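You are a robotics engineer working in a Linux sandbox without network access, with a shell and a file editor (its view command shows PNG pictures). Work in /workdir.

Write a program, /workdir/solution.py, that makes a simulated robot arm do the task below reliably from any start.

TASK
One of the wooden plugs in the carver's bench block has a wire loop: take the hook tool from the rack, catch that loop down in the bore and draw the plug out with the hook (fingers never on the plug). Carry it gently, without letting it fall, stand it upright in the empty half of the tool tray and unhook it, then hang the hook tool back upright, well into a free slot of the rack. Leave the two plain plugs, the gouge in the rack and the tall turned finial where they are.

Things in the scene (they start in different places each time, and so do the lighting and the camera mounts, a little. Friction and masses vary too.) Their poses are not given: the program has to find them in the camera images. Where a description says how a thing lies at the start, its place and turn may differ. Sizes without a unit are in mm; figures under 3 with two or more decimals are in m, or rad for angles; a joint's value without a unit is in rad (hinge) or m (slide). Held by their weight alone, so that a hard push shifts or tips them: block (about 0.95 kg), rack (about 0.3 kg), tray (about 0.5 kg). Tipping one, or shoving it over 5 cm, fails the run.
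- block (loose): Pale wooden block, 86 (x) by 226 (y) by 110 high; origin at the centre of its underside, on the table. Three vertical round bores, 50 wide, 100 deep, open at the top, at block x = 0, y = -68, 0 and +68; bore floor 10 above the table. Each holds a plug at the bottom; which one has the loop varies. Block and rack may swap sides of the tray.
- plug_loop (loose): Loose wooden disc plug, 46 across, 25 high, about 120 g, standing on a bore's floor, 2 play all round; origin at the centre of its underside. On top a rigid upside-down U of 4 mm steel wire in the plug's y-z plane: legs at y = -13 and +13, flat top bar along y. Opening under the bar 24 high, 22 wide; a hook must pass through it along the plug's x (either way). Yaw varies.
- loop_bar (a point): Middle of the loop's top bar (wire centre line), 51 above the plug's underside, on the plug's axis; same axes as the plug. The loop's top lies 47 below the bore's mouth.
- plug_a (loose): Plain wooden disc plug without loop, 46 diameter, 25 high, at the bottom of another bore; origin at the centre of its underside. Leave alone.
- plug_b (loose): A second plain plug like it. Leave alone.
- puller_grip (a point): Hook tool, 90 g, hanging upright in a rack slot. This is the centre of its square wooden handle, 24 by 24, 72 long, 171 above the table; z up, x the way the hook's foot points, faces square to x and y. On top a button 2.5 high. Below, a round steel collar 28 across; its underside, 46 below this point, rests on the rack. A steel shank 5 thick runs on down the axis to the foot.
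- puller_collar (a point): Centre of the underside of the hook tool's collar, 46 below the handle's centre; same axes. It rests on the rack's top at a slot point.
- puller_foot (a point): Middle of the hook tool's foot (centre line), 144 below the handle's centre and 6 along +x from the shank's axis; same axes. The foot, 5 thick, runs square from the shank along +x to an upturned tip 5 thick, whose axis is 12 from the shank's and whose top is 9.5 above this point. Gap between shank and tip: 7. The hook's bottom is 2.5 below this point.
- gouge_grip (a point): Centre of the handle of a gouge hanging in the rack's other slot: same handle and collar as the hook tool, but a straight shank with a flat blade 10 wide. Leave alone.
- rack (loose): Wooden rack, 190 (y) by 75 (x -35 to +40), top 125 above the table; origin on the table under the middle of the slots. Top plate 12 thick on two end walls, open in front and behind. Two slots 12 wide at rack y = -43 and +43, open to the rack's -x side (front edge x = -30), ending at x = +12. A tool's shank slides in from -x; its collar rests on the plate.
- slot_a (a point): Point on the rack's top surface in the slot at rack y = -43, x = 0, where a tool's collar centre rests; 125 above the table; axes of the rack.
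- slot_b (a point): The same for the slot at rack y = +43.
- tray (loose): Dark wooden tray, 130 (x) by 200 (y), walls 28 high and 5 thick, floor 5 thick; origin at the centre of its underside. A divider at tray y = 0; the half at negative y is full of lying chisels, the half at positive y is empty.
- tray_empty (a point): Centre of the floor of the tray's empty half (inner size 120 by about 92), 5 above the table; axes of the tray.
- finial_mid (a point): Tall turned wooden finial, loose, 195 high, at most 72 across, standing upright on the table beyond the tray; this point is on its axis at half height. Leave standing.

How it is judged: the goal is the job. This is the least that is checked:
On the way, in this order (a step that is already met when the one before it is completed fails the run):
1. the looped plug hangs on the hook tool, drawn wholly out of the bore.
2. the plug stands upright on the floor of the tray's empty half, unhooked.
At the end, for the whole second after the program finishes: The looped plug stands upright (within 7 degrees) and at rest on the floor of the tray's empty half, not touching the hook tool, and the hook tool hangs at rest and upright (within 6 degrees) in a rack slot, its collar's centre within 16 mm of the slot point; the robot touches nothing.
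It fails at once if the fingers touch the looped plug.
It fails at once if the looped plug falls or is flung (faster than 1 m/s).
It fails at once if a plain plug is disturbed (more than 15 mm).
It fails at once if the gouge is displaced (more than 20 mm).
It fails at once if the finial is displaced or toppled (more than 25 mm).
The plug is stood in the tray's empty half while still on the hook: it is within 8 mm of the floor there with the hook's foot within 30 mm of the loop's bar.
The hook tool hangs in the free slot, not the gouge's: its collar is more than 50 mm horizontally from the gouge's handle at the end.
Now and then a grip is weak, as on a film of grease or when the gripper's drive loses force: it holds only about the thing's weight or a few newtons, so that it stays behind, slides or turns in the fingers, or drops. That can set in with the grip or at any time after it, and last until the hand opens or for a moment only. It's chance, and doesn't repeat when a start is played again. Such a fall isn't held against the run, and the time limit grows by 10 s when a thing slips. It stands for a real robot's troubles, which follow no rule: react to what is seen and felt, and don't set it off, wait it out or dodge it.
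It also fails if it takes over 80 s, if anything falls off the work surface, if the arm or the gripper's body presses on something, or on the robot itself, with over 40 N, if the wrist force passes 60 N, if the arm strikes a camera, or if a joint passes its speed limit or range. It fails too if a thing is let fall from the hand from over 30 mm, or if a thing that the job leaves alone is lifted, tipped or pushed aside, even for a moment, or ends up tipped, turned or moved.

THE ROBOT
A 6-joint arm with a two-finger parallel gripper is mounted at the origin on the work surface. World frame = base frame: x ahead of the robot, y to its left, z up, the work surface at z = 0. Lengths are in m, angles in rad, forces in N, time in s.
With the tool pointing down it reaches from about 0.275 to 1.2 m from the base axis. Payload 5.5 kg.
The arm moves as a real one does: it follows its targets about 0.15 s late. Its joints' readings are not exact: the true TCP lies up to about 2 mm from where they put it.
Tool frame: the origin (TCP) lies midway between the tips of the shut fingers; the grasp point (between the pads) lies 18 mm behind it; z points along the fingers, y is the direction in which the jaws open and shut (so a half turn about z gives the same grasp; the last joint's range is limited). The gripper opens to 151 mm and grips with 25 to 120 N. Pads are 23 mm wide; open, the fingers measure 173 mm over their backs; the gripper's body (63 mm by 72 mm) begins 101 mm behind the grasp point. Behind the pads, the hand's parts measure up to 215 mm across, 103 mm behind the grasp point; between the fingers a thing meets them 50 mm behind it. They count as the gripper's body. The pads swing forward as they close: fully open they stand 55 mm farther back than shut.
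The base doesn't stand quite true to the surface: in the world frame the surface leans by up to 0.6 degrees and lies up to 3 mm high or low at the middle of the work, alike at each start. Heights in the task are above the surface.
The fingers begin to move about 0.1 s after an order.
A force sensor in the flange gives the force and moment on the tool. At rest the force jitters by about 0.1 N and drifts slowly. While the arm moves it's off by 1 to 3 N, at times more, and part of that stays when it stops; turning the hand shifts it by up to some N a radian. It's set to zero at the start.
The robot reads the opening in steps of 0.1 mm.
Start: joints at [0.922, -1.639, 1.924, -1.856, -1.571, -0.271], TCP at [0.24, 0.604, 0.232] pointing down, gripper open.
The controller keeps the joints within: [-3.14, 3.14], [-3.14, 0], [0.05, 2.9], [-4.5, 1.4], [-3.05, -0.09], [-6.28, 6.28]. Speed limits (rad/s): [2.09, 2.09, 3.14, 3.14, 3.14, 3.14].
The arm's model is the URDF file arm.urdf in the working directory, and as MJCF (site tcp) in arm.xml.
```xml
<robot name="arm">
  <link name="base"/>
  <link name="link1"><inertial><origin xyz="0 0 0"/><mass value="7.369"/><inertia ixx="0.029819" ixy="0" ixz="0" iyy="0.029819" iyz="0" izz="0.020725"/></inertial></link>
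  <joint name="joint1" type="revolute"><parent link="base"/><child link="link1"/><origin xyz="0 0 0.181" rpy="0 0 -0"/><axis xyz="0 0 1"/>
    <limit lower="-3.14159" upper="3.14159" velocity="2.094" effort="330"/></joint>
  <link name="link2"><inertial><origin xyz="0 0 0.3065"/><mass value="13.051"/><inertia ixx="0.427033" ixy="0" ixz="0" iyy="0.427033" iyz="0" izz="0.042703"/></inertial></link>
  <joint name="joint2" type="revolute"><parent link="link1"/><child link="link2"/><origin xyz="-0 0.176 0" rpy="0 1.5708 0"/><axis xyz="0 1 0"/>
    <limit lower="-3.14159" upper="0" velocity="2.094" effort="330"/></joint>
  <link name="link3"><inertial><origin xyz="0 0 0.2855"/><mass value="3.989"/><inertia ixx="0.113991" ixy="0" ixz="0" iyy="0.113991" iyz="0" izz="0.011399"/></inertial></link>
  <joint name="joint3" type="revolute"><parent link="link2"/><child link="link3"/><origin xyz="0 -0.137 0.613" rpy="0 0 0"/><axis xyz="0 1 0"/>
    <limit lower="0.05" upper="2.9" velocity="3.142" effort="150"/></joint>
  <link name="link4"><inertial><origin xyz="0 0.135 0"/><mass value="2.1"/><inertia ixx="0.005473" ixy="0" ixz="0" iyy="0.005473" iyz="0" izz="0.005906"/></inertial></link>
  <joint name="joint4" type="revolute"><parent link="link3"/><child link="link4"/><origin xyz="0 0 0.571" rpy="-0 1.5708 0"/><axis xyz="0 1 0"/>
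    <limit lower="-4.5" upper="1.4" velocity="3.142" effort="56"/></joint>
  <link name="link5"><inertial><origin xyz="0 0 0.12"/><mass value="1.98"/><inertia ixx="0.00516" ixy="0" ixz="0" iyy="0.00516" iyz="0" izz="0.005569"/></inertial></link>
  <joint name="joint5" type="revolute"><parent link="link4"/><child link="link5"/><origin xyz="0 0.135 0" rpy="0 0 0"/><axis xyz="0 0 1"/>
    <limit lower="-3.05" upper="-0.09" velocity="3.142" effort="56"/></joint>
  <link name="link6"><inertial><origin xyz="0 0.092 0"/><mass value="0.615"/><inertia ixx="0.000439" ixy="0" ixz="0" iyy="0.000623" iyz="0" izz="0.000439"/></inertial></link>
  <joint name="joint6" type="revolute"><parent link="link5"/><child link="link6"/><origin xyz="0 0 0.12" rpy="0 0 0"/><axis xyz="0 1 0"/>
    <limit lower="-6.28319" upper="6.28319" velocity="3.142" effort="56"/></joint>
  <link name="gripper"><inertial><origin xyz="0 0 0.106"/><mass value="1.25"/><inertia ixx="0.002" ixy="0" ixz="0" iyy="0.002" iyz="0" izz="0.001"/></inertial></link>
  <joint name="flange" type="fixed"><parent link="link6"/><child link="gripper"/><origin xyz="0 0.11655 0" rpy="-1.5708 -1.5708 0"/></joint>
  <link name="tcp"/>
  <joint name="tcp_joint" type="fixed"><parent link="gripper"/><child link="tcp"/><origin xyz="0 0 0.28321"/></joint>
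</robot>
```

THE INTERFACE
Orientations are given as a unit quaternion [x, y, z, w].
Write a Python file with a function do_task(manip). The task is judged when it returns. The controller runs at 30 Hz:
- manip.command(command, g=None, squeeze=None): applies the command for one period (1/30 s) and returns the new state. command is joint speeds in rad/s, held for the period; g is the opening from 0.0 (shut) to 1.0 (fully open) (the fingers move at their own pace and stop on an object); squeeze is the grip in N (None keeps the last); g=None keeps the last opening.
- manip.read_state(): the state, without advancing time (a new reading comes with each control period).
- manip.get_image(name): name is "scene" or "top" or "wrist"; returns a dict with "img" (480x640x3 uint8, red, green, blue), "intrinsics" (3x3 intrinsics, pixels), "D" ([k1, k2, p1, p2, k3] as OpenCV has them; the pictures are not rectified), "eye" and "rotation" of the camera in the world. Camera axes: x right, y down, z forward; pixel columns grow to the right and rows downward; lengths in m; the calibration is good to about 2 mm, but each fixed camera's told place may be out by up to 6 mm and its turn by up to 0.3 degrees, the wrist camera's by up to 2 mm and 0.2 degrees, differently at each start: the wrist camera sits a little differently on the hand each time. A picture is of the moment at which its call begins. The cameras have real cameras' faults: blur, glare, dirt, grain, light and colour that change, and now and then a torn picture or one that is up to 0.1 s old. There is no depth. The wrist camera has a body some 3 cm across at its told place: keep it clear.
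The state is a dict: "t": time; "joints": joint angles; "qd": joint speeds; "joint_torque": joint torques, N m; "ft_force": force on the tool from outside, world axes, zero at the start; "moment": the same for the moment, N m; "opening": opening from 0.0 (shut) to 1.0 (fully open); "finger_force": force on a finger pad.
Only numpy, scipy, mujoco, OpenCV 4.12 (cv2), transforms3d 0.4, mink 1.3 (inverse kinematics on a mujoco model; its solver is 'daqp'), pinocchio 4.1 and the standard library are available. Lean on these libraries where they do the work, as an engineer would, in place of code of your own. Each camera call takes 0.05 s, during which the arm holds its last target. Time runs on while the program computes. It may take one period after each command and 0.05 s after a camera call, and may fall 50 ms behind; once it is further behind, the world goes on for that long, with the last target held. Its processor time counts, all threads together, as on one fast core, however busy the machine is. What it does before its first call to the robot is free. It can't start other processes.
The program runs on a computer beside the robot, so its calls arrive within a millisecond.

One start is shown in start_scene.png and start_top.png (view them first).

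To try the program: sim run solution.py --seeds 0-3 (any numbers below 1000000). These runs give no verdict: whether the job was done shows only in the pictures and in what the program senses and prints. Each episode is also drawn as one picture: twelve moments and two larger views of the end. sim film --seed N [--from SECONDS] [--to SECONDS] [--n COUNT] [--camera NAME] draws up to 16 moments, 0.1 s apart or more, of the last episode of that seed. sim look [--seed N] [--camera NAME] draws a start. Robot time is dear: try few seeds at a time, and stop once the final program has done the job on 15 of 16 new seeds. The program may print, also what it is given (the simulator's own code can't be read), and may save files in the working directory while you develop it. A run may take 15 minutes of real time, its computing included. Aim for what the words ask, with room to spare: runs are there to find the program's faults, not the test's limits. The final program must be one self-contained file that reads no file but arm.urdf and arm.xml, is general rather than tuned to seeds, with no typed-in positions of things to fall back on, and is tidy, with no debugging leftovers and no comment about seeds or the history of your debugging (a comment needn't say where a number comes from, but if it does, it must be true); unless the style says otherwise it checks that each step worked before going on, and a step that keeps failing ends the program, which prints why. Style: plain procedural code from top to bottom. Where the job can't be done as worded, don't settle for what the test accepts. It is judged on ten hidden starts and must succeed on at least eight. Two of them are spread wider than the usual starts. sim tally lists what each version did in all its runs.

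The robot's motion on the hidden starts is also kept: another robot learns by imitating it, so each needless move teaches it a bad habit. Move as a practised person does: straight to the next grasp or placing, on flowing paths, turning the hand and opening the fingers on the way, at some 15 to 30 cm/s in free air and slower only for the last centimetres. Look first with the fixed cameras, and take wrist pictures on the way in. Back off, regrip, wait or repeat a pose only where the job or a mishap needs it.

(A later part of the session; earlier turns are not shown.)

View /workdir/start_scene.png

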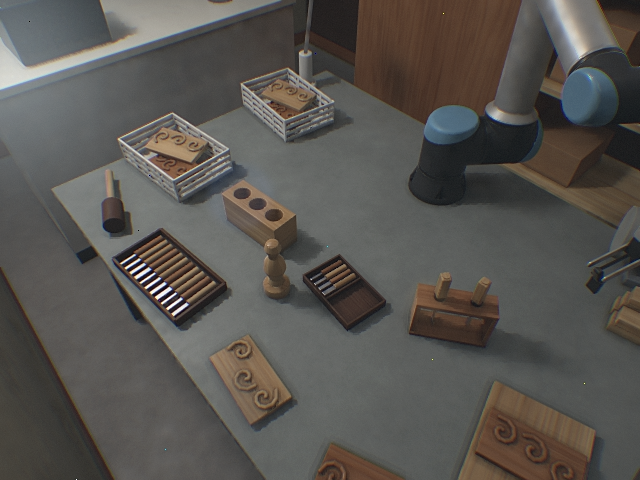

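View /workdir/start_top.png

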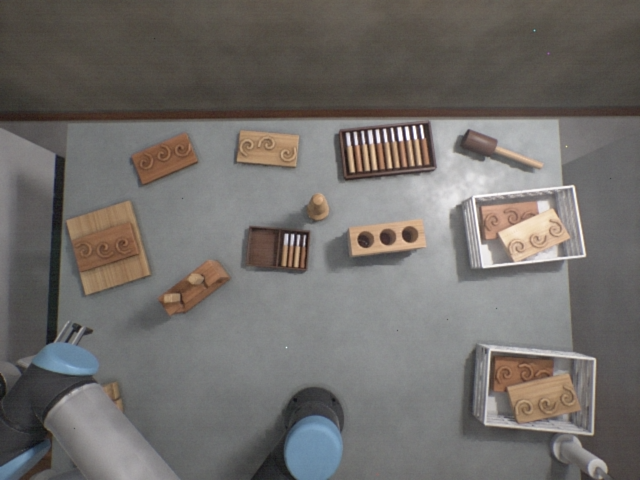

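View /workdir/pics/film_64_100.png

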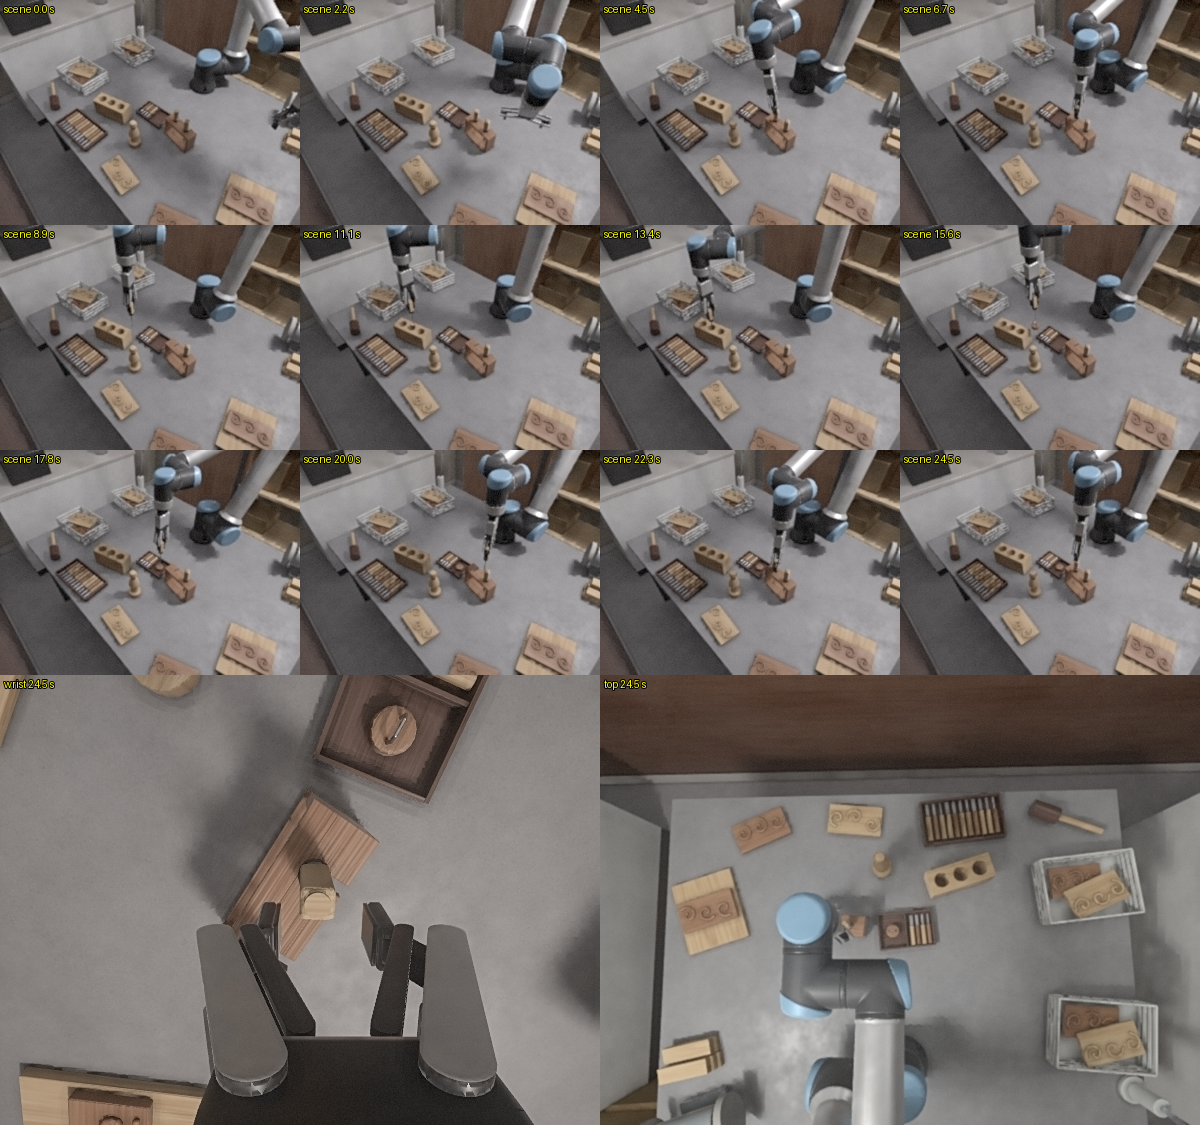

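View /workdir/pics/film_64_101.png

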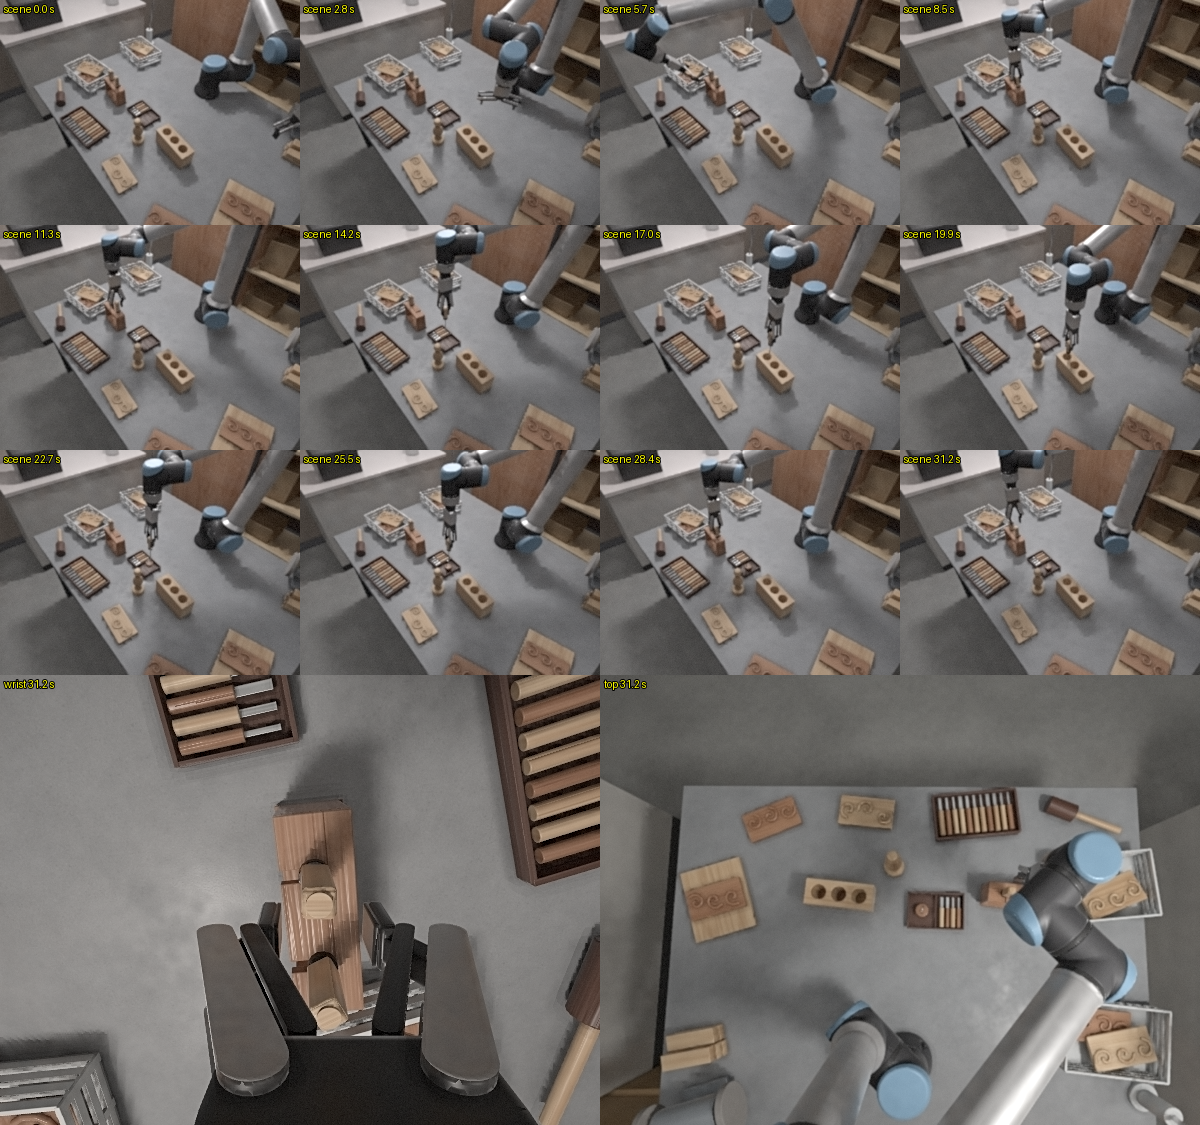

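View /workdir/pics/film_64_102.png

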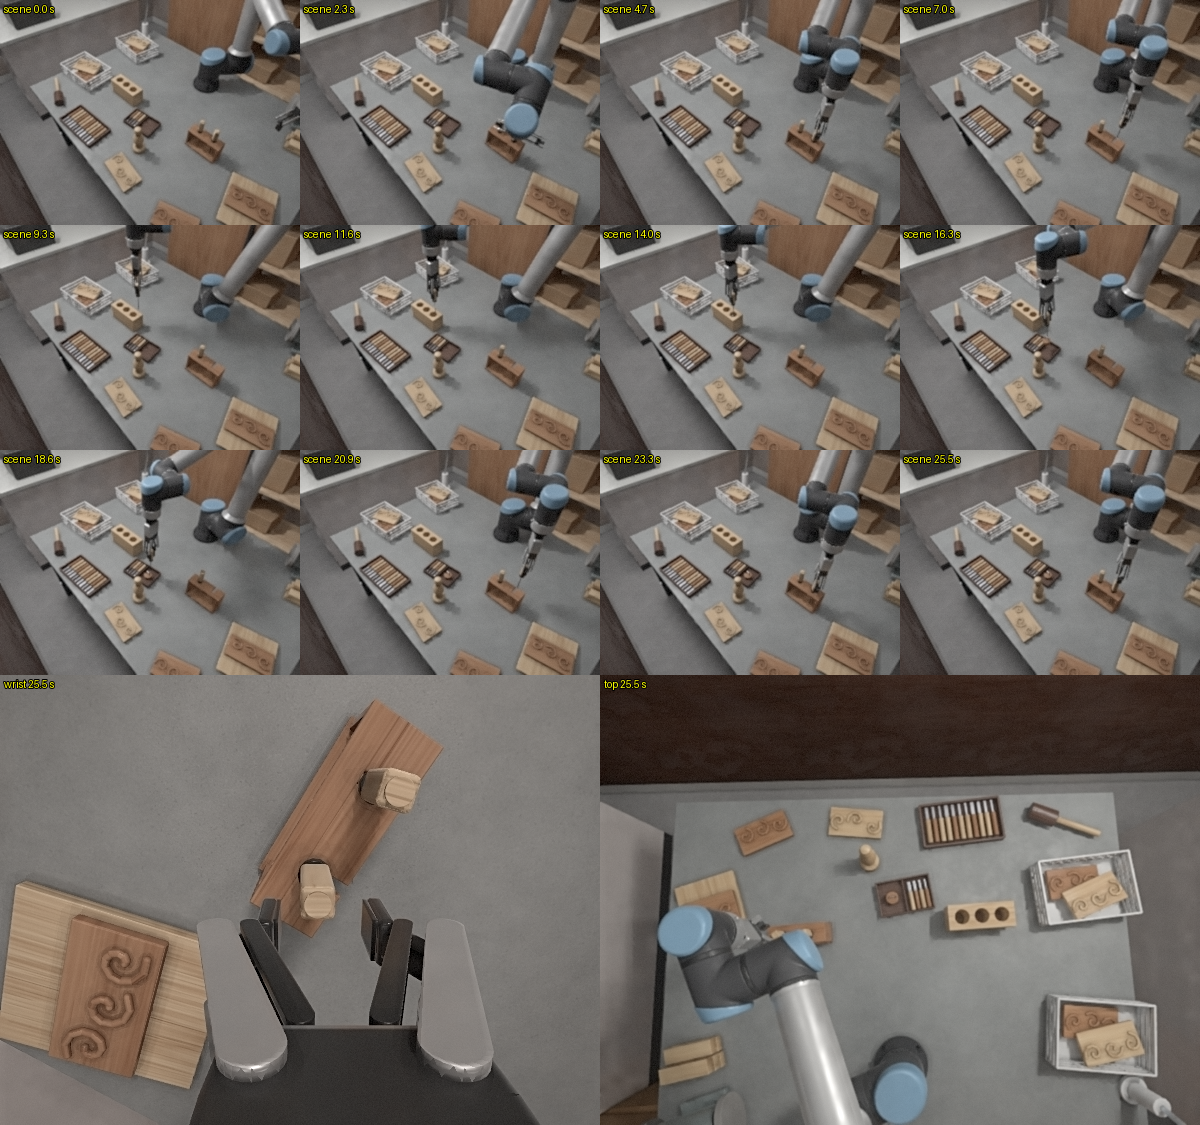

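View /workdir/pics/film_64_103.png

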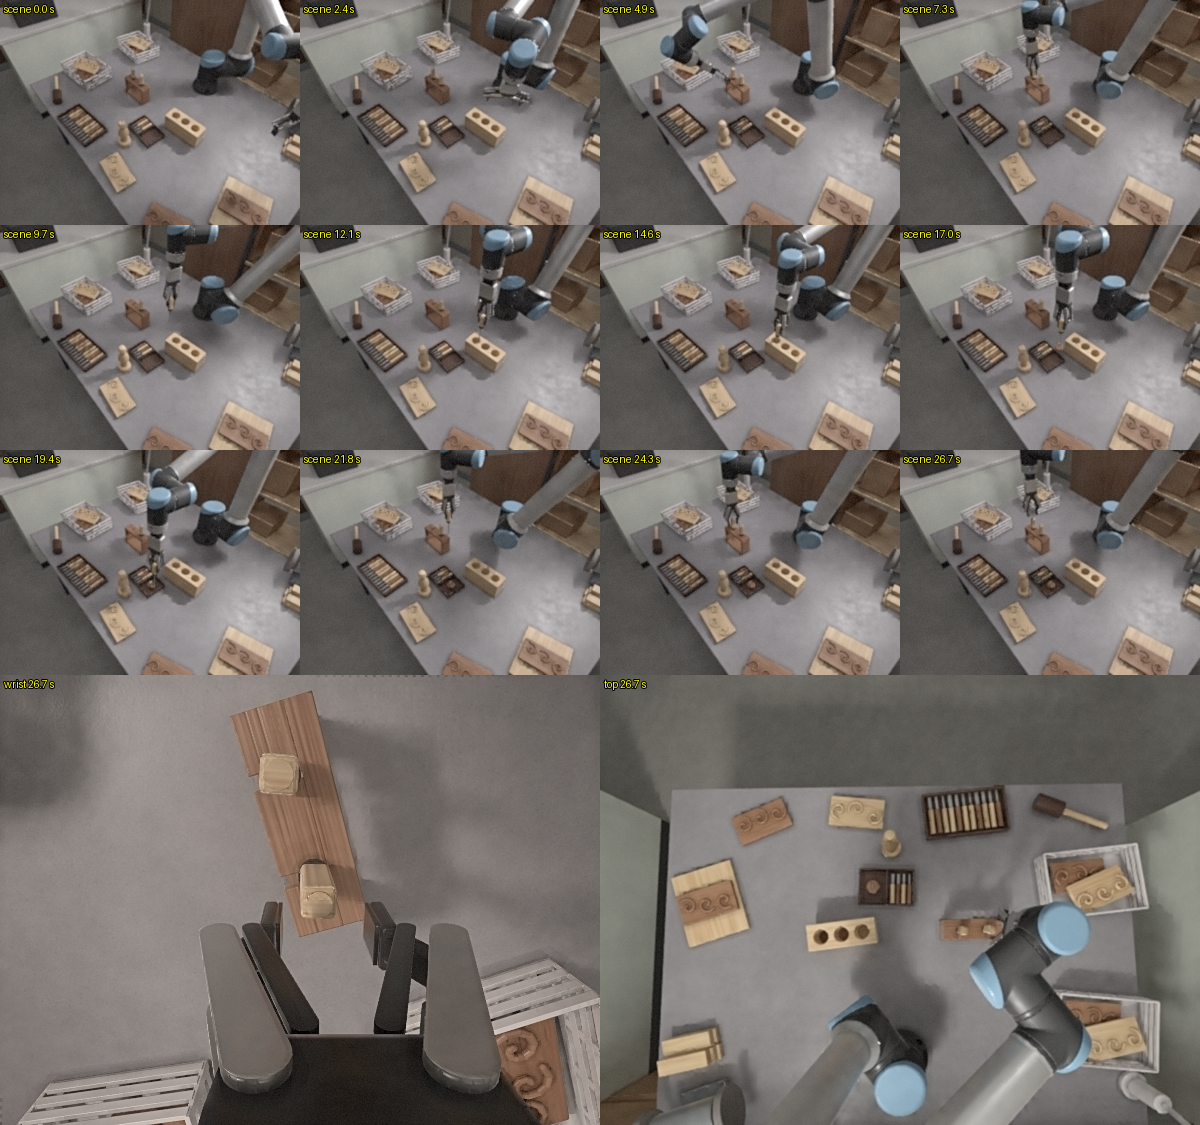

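```bash
cd /workdir && sim film --seed 101 --from 8.6 --to 13.2 --n 16 --camera wrist
```

```text
picture: /workdir/pics/part_0_101.png
```

View /workdir/pics/part_0_101.png

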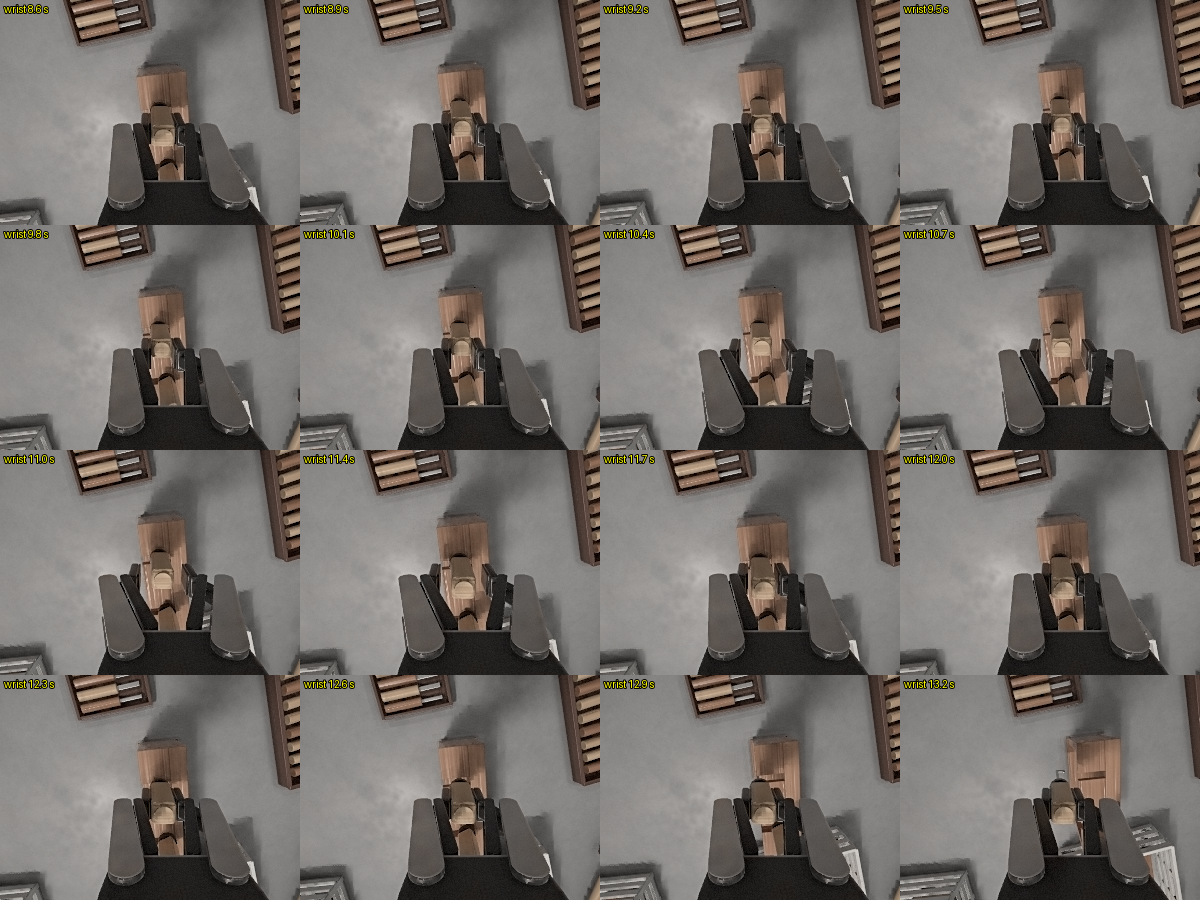

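```bash
cd /workdir && sim run solution.py --seeds 104-109
```

```text
seed 104: ran (31.74 s, 0.46 s of it while the program computed)
  peaks (forces smoothed over 0.04 s; joint_speed as a share of its limit): {'wrist_N': 7.13, 'joint_speed': 0.58}
  printed:
    The grip on the handle does not hold; gripping again.
    The grip is weak; resting the hook on the plug and gripping again.
    The tool has slipped: its foot moved 6 mm.
    Done: the plug stands in the tray and the hook tool hangs in the rack.
seed 105: ran (25.72 s, 0.47 s of it while the program computed)
  peaks (forces smoothed over 0.04 s; joint_speed as a share of its limit): {'wrist_N': 5.28, 'joint_speed': 0.58}
  printed:
    Done: the plug stands in the tray and the hook tool hangs in the rack.
seed 106: ran (27.93 s, 0.55 s of it while the program computed)
  peaks (forces smoothed over 0.04 s; joint_speed as a share of its limit): {'wrist_N': 3.41, 'joint_speed': 0.52}
  printed:
    Done: the plug stands in the tray and the hook tool hangs in the rack.
seed 107: ran (25.64 s, 0.53 s of it while the program computed)
  peaks (forces smoothed over 0.04 s; joint_speed as a share of its limit): {'wrist_N': 4.69, 'joint_speed': 0.61}
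  printed:
    Done: the plug stands in the tray and the hook tool hangs in the rack.
seed 108: ran (25.73 s, 0.22 s of it while the program computed)
  peaks (forces smoothed over 0.04 s; joint_speed as a share of its limit): {'wrist_N': 4.12, 'joint_speed': 0.47}
  printed:
    Done: the plug stands in the tray and the hook tool hangs in the rack.
seed 109: ran (27.8 s, 0.15 s of it while the program computed)
  peaks (forces smoothed over 0.04 s; joint_speed as a share of its limit): {'wrist_N': 3.84, 'joint_speed': 0.43}
  printed:
    Done: the plug stands in the tray and the hook tool hangs in the rack.
seed 104 drawn, picture: /workdir/pics/film_70_104.png
seed 105 drawn, picture: /workdir/pics/film_70_105.png
seed 106 drawn, picture: /workdir/pics/film_70_106.png
seed 107 drawn, picture: /workdir/pics/film_70_107.png
seed 108 drawn, picture: /workdir/pics/film_70_108.png
seed 109 drawn, picture: /workdir/pics/film_70_109.png
6 run
```

```bash
cd /workdir && cat > dev/ends.py <<'E'
import sys,glob,cv2,numpy as np
rows=[]
for s in sys.argv[1:]:
    im=cv2.imread(sorted(glob.glob('pics/film_*_%s.png'%s))[-1])[675:].copy()
    cv2.putText(im,s,(500,30),0,1,(0,255,255),2);rows.append(im)
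cv2.imwrite('pics/ends_%s.png'%sys.argv[1],np.vstack(rows))
E
python3 dev/ends.py 104 105 106; python3 dev/ends.py 107 108 109; sim film --seed 104 --from 7 --to 24 --n 16 --camera wrist; sim tally | tail -2
```

View /workdir/pics/ends_104.png

View /workdir/pics/ends_107.png

```text
picture: /workdir/pics/part_1_104.png
version 9, dev/fault.py: 4 runs, on seeds 24-27; peak wrist force 25 N, highest fall 2 mm, largest shift of a thing to be left alone 0 mm
version 10, solution.py as it stands: 10 runs, on seeds 100-109; peak wrist force 7 N, highest fall 1 mm, largest shift of a thing to be left alone 0 mm
```

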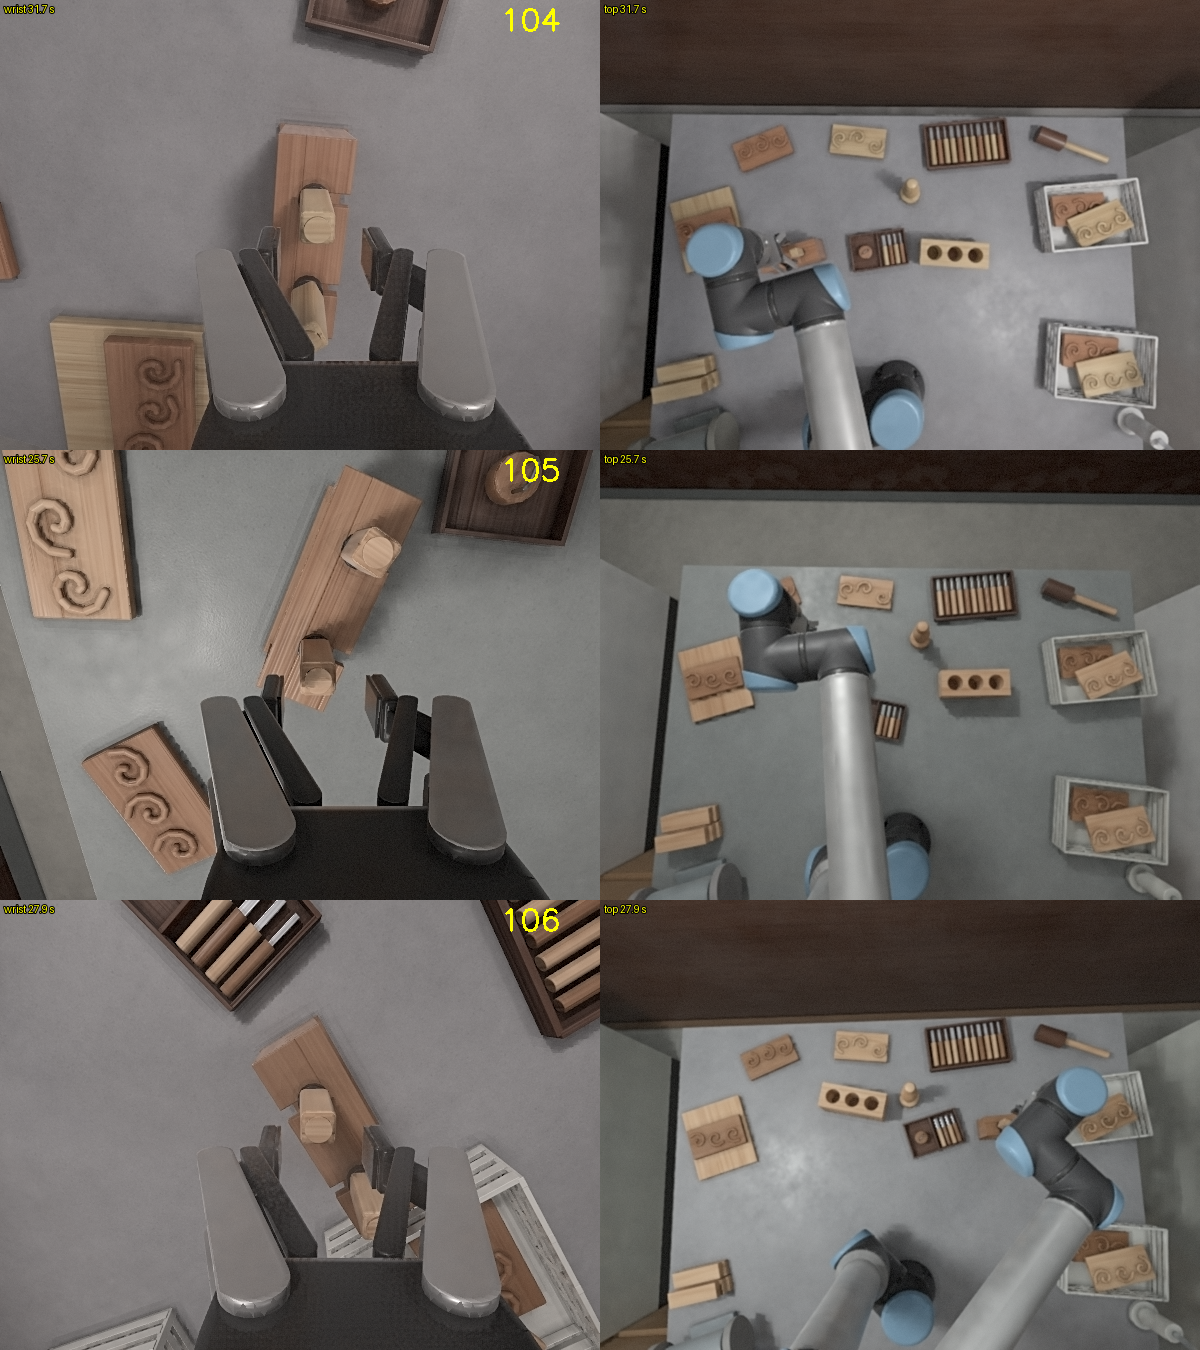

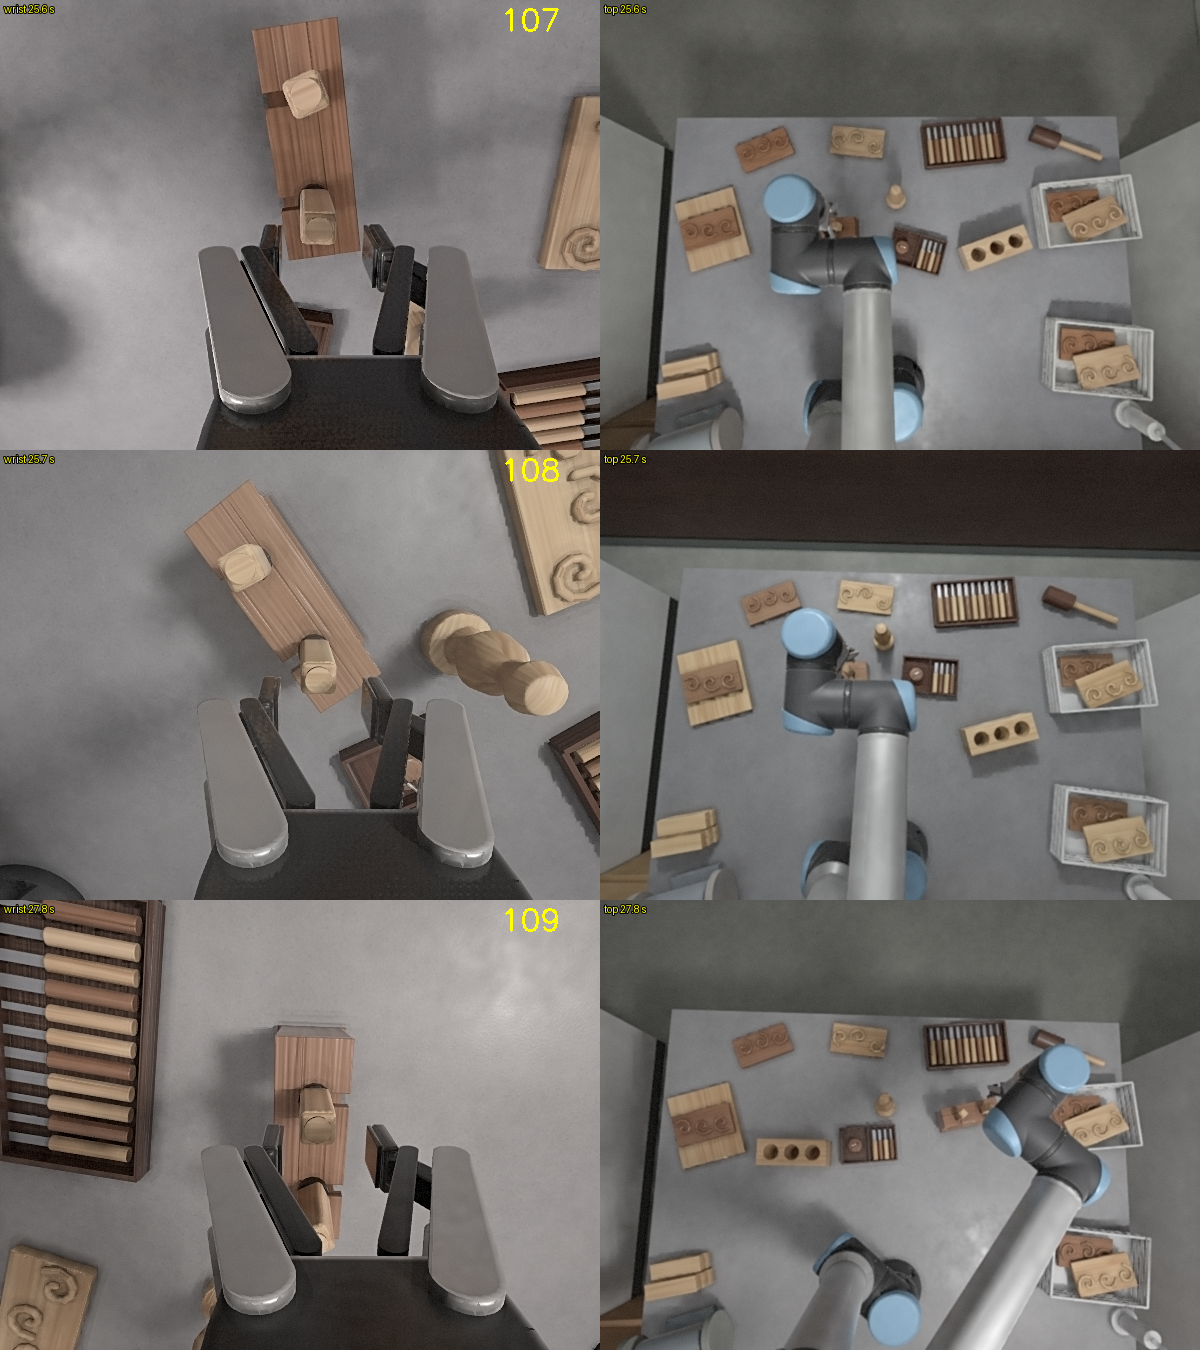

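View /workdir/pics/part_1_104.png

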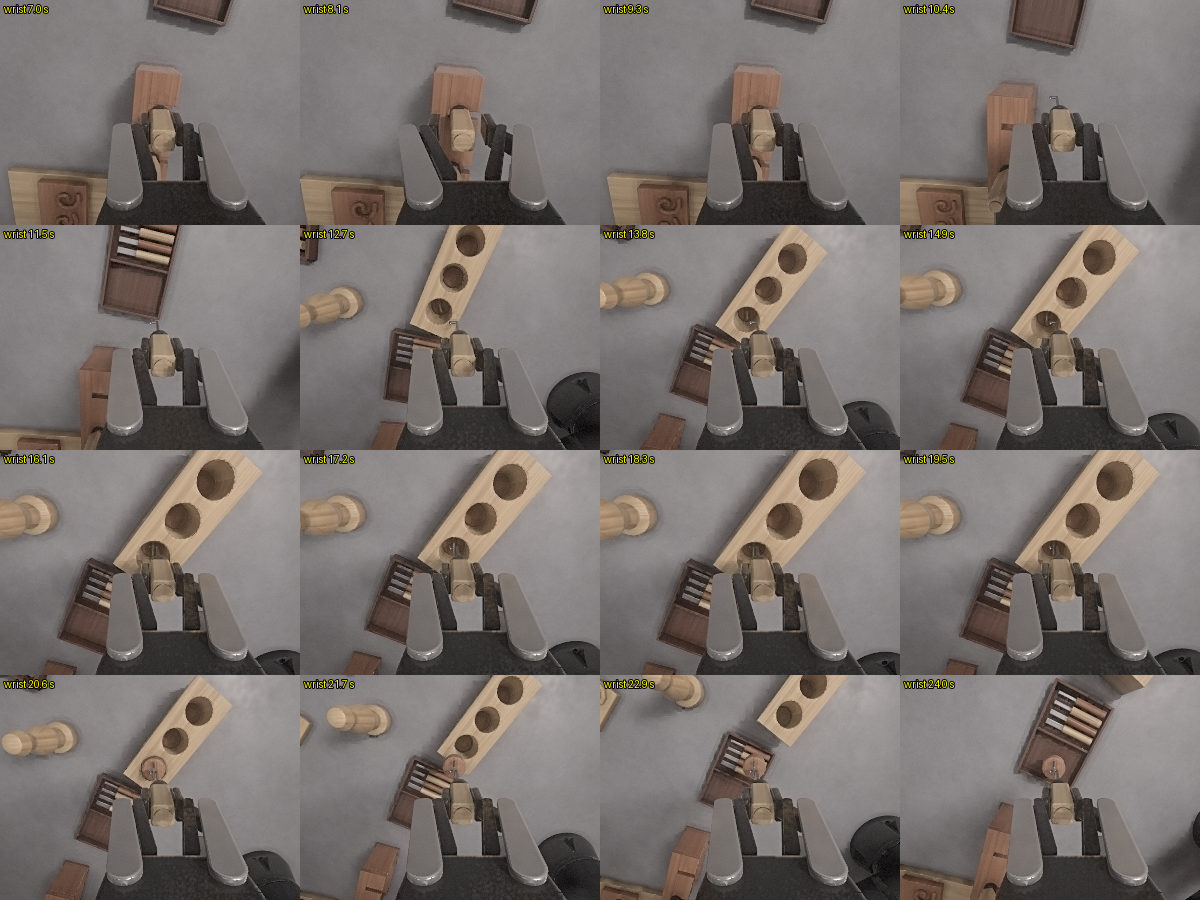

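```bash
cd /workdir && sim run solution.py --seeds 110-115 && python3 dev/ends.py 110 111 112 && python3 dev/ends.py 113 114 115; sim tally | tail -1
```

```text
seed 110: ran (27.28 s, 0.63 s of it while the program computed)
  peaks (forces smoothed over 0.04 s; joint_speed as a share of its limit): {'wrist_N': 5.01, 'joint_speed': 0.44}
  printed:
    Done: the plug stands in the tray and the hook tool hangs in the rack.
seed 111: ran (26.25 s, 0.53 s of it while the program computed)
  peaks (forces smoothed over 0.04 s; joint_speed as a share of its limit): {'wrist_N': 4.03, 'joint_speed': 0.56}
  printed:
    Done: the plug stands in the tray and the hook tool hangs in the rack.
seed 112: ran (25.59 s, 0.68 s of it while the program computed)
  peaks (forces smoothed over 0.04 s; joint_speed as a share of its limit): {'wrist_N': 4.93, 'joint_speed': 0.4}
  printed:
    Done: the plug stands in the tray and the hook tool hangs in the rack.
seed 113: ran (25.63 s, 0.63 s of it while the program computed)
  peaks (forces smoothed over 0.04 s; joint_speed as a share of its limit): {'wrist_N': 3.99, 'joint_speed': 0.53}
  printed:
    The tool has slipped: its foot moved 3 mm.
    Done: the plug stands in the tray and the hook tool hangs in the rack.
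seed 114: ran (28.39 s, 0.57 s of it while the program computed)
  peaks (forces smoothed over 0.04 s; joint_speed as a share of its limit): {'wrist_N': 4.66, 'joint_speed': 0.53}
  printed:
    Done: the plug stands in the tray and the hook tool hangs in the rack.
seed 115: ran (27.82 s, 0.83 s of it while the program computed)
  peaks (forces smoothed over 0.04 s; joint_speed as a share of its limit): {'wrist_N': 3.97, 'joint_speed': 0.62}
  printed:
    Done: the plug stands in the tray and the hook tool hangs in the rack.
seed 110 drawn, picture: /workdir/pics/film_76_110.png
seed 111 drawn, picture: /workdir/pics/film_76_111.png
seed 112 drawn, picture: /workdir/pics/film_76_112.png
seed 113 drawn, picture: /workdir/pics/film_76_113.png
seed 114 drawn, picture: /workdir/pics/film_76_114.png
seed 115 drawn, picture: /workdir/pics/film_76_115.png
6 run
version 10, solution.py as it stands: 16 runs, on seeds 100-115; peak wrist force 7 N, highest fall 1 mm, largest shift of a thing to be left alone 0 mm
```

View /workdir/pics/ends_110.png

View /workdir/pics/ends_113.png

```bash
cd /workdir && grep -n -i -E "seed|debug|todo|open\(|pickle|__file__" solution.py; python3 - <<'E'
import ast,re
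s=open('solution.py').read();t=ast.parse(s)
names=[n.name for n in t.body if isinstance(n,(ast.FunctionDef,ast.ClassDef))]+[x.id for n in t.body if isinstance(n,ast.Assign) for tg in n.targets for x in ast.walk(tg) if isinstance(x,ast.Name)]
print('unused:',[n for n in names if len(re.findall(r'\b%s\b'%n,s))<2])
E
wc -l solution.py; ls
```

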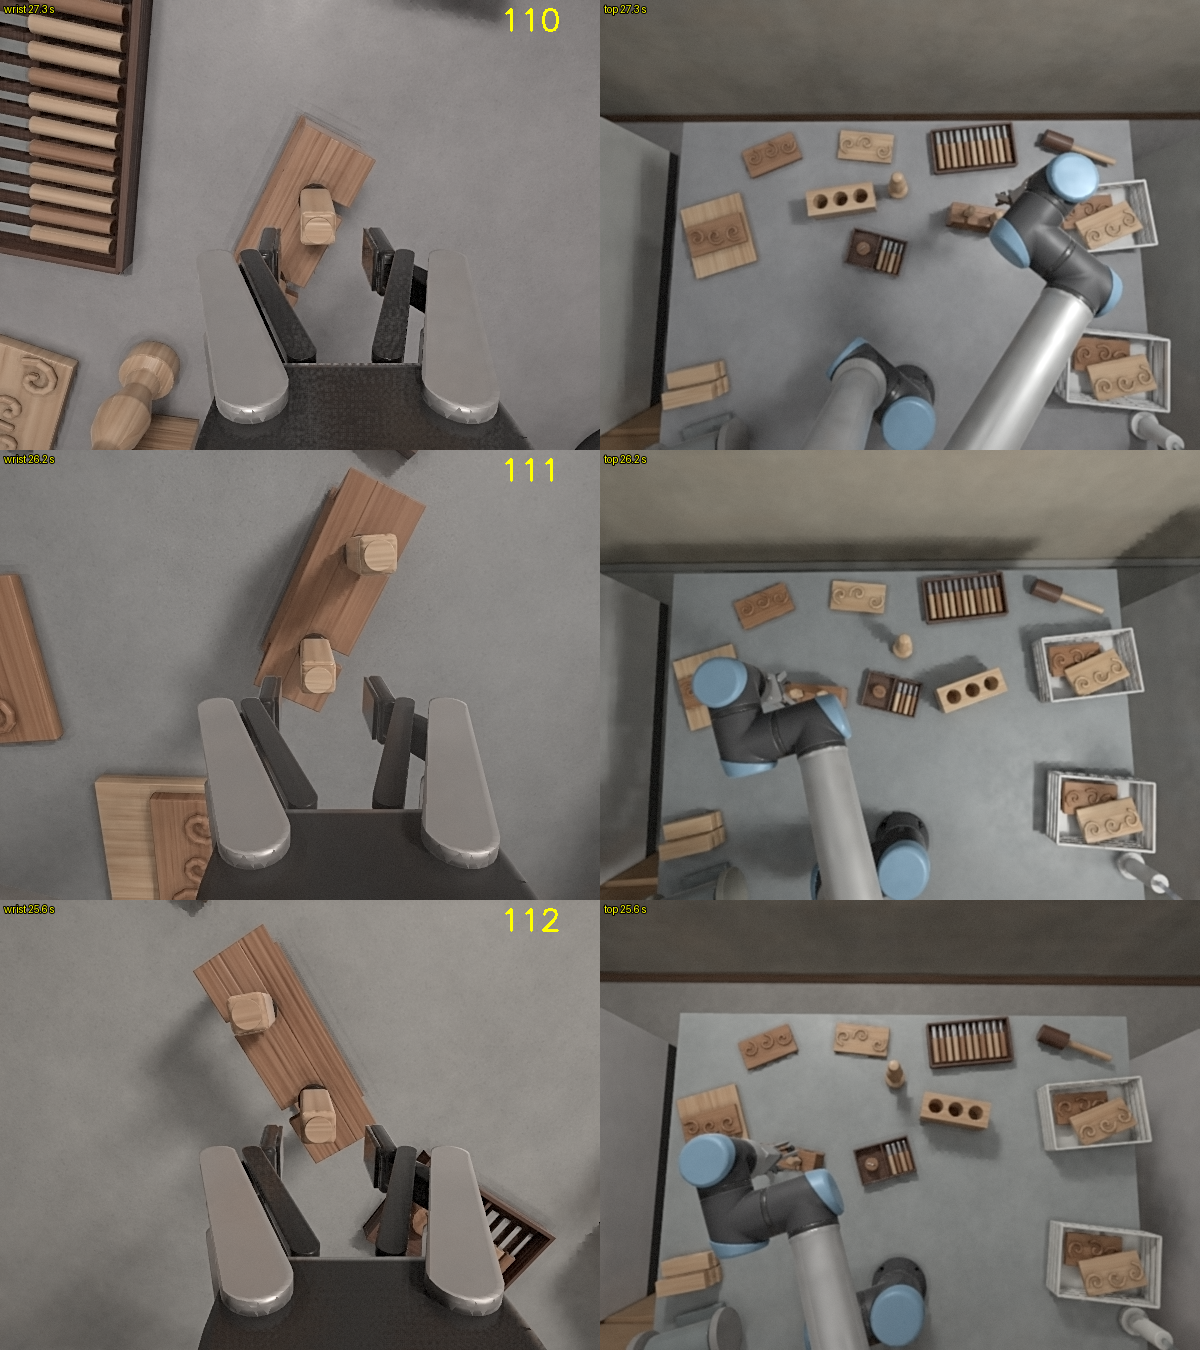

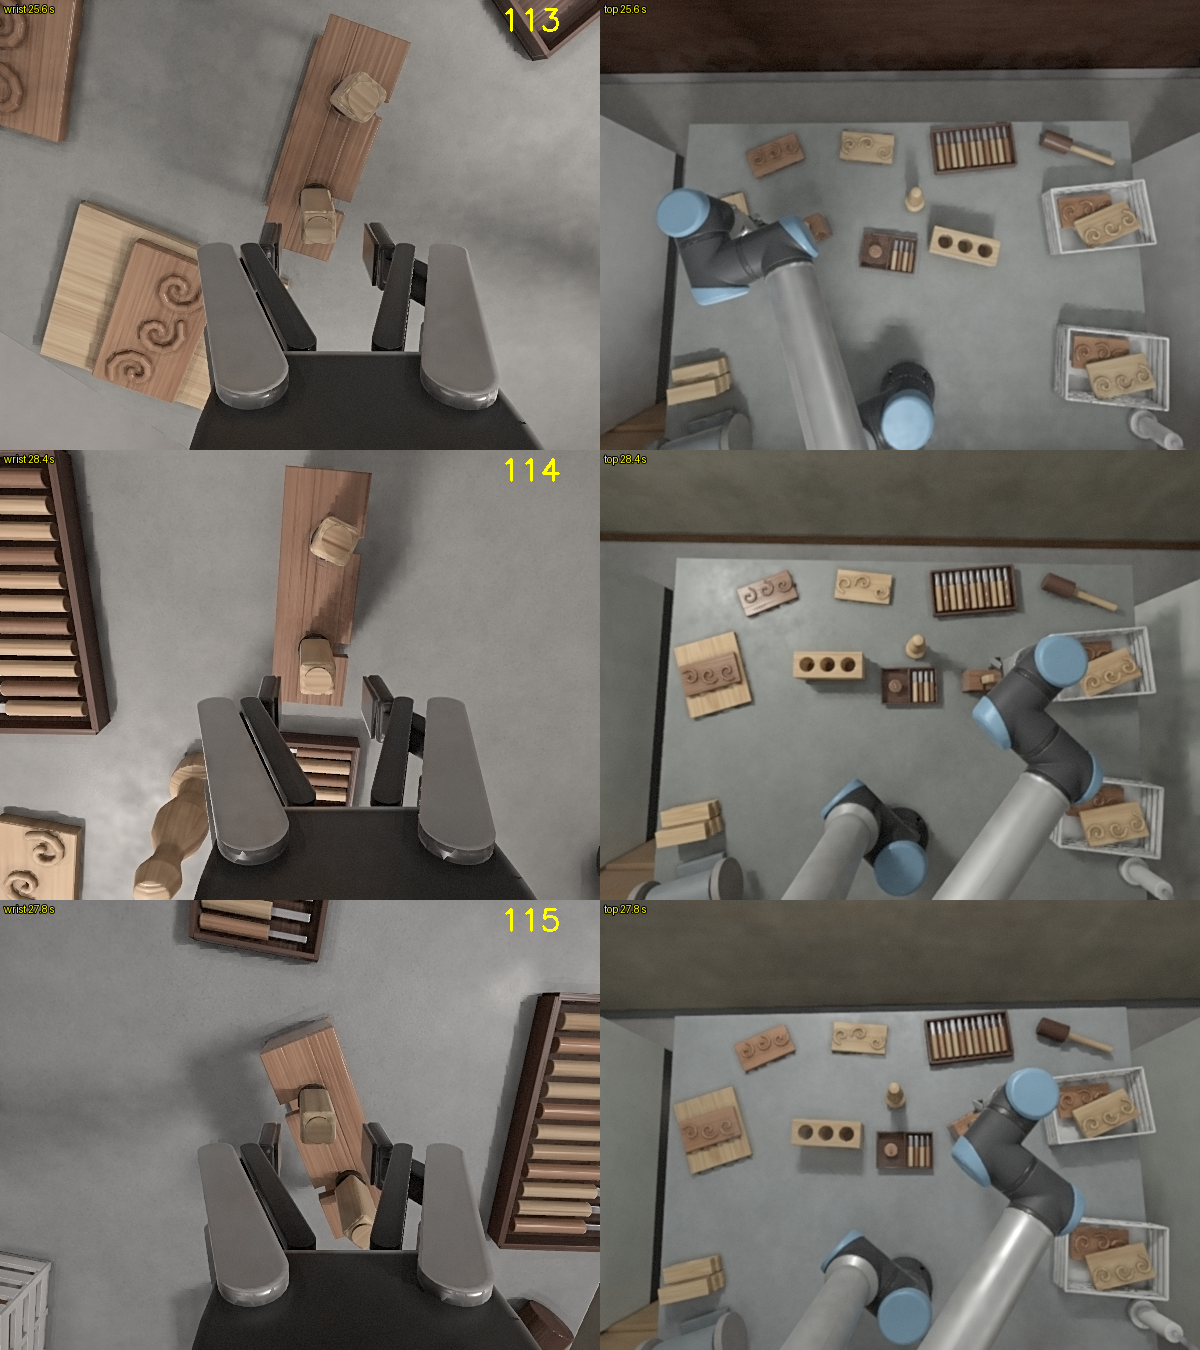

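```text
unused: ['do_task']
919 solution.py
arm.urdf
arm.xml
data
dev
pics
solution.py
start_scene.png
start_top.png
```

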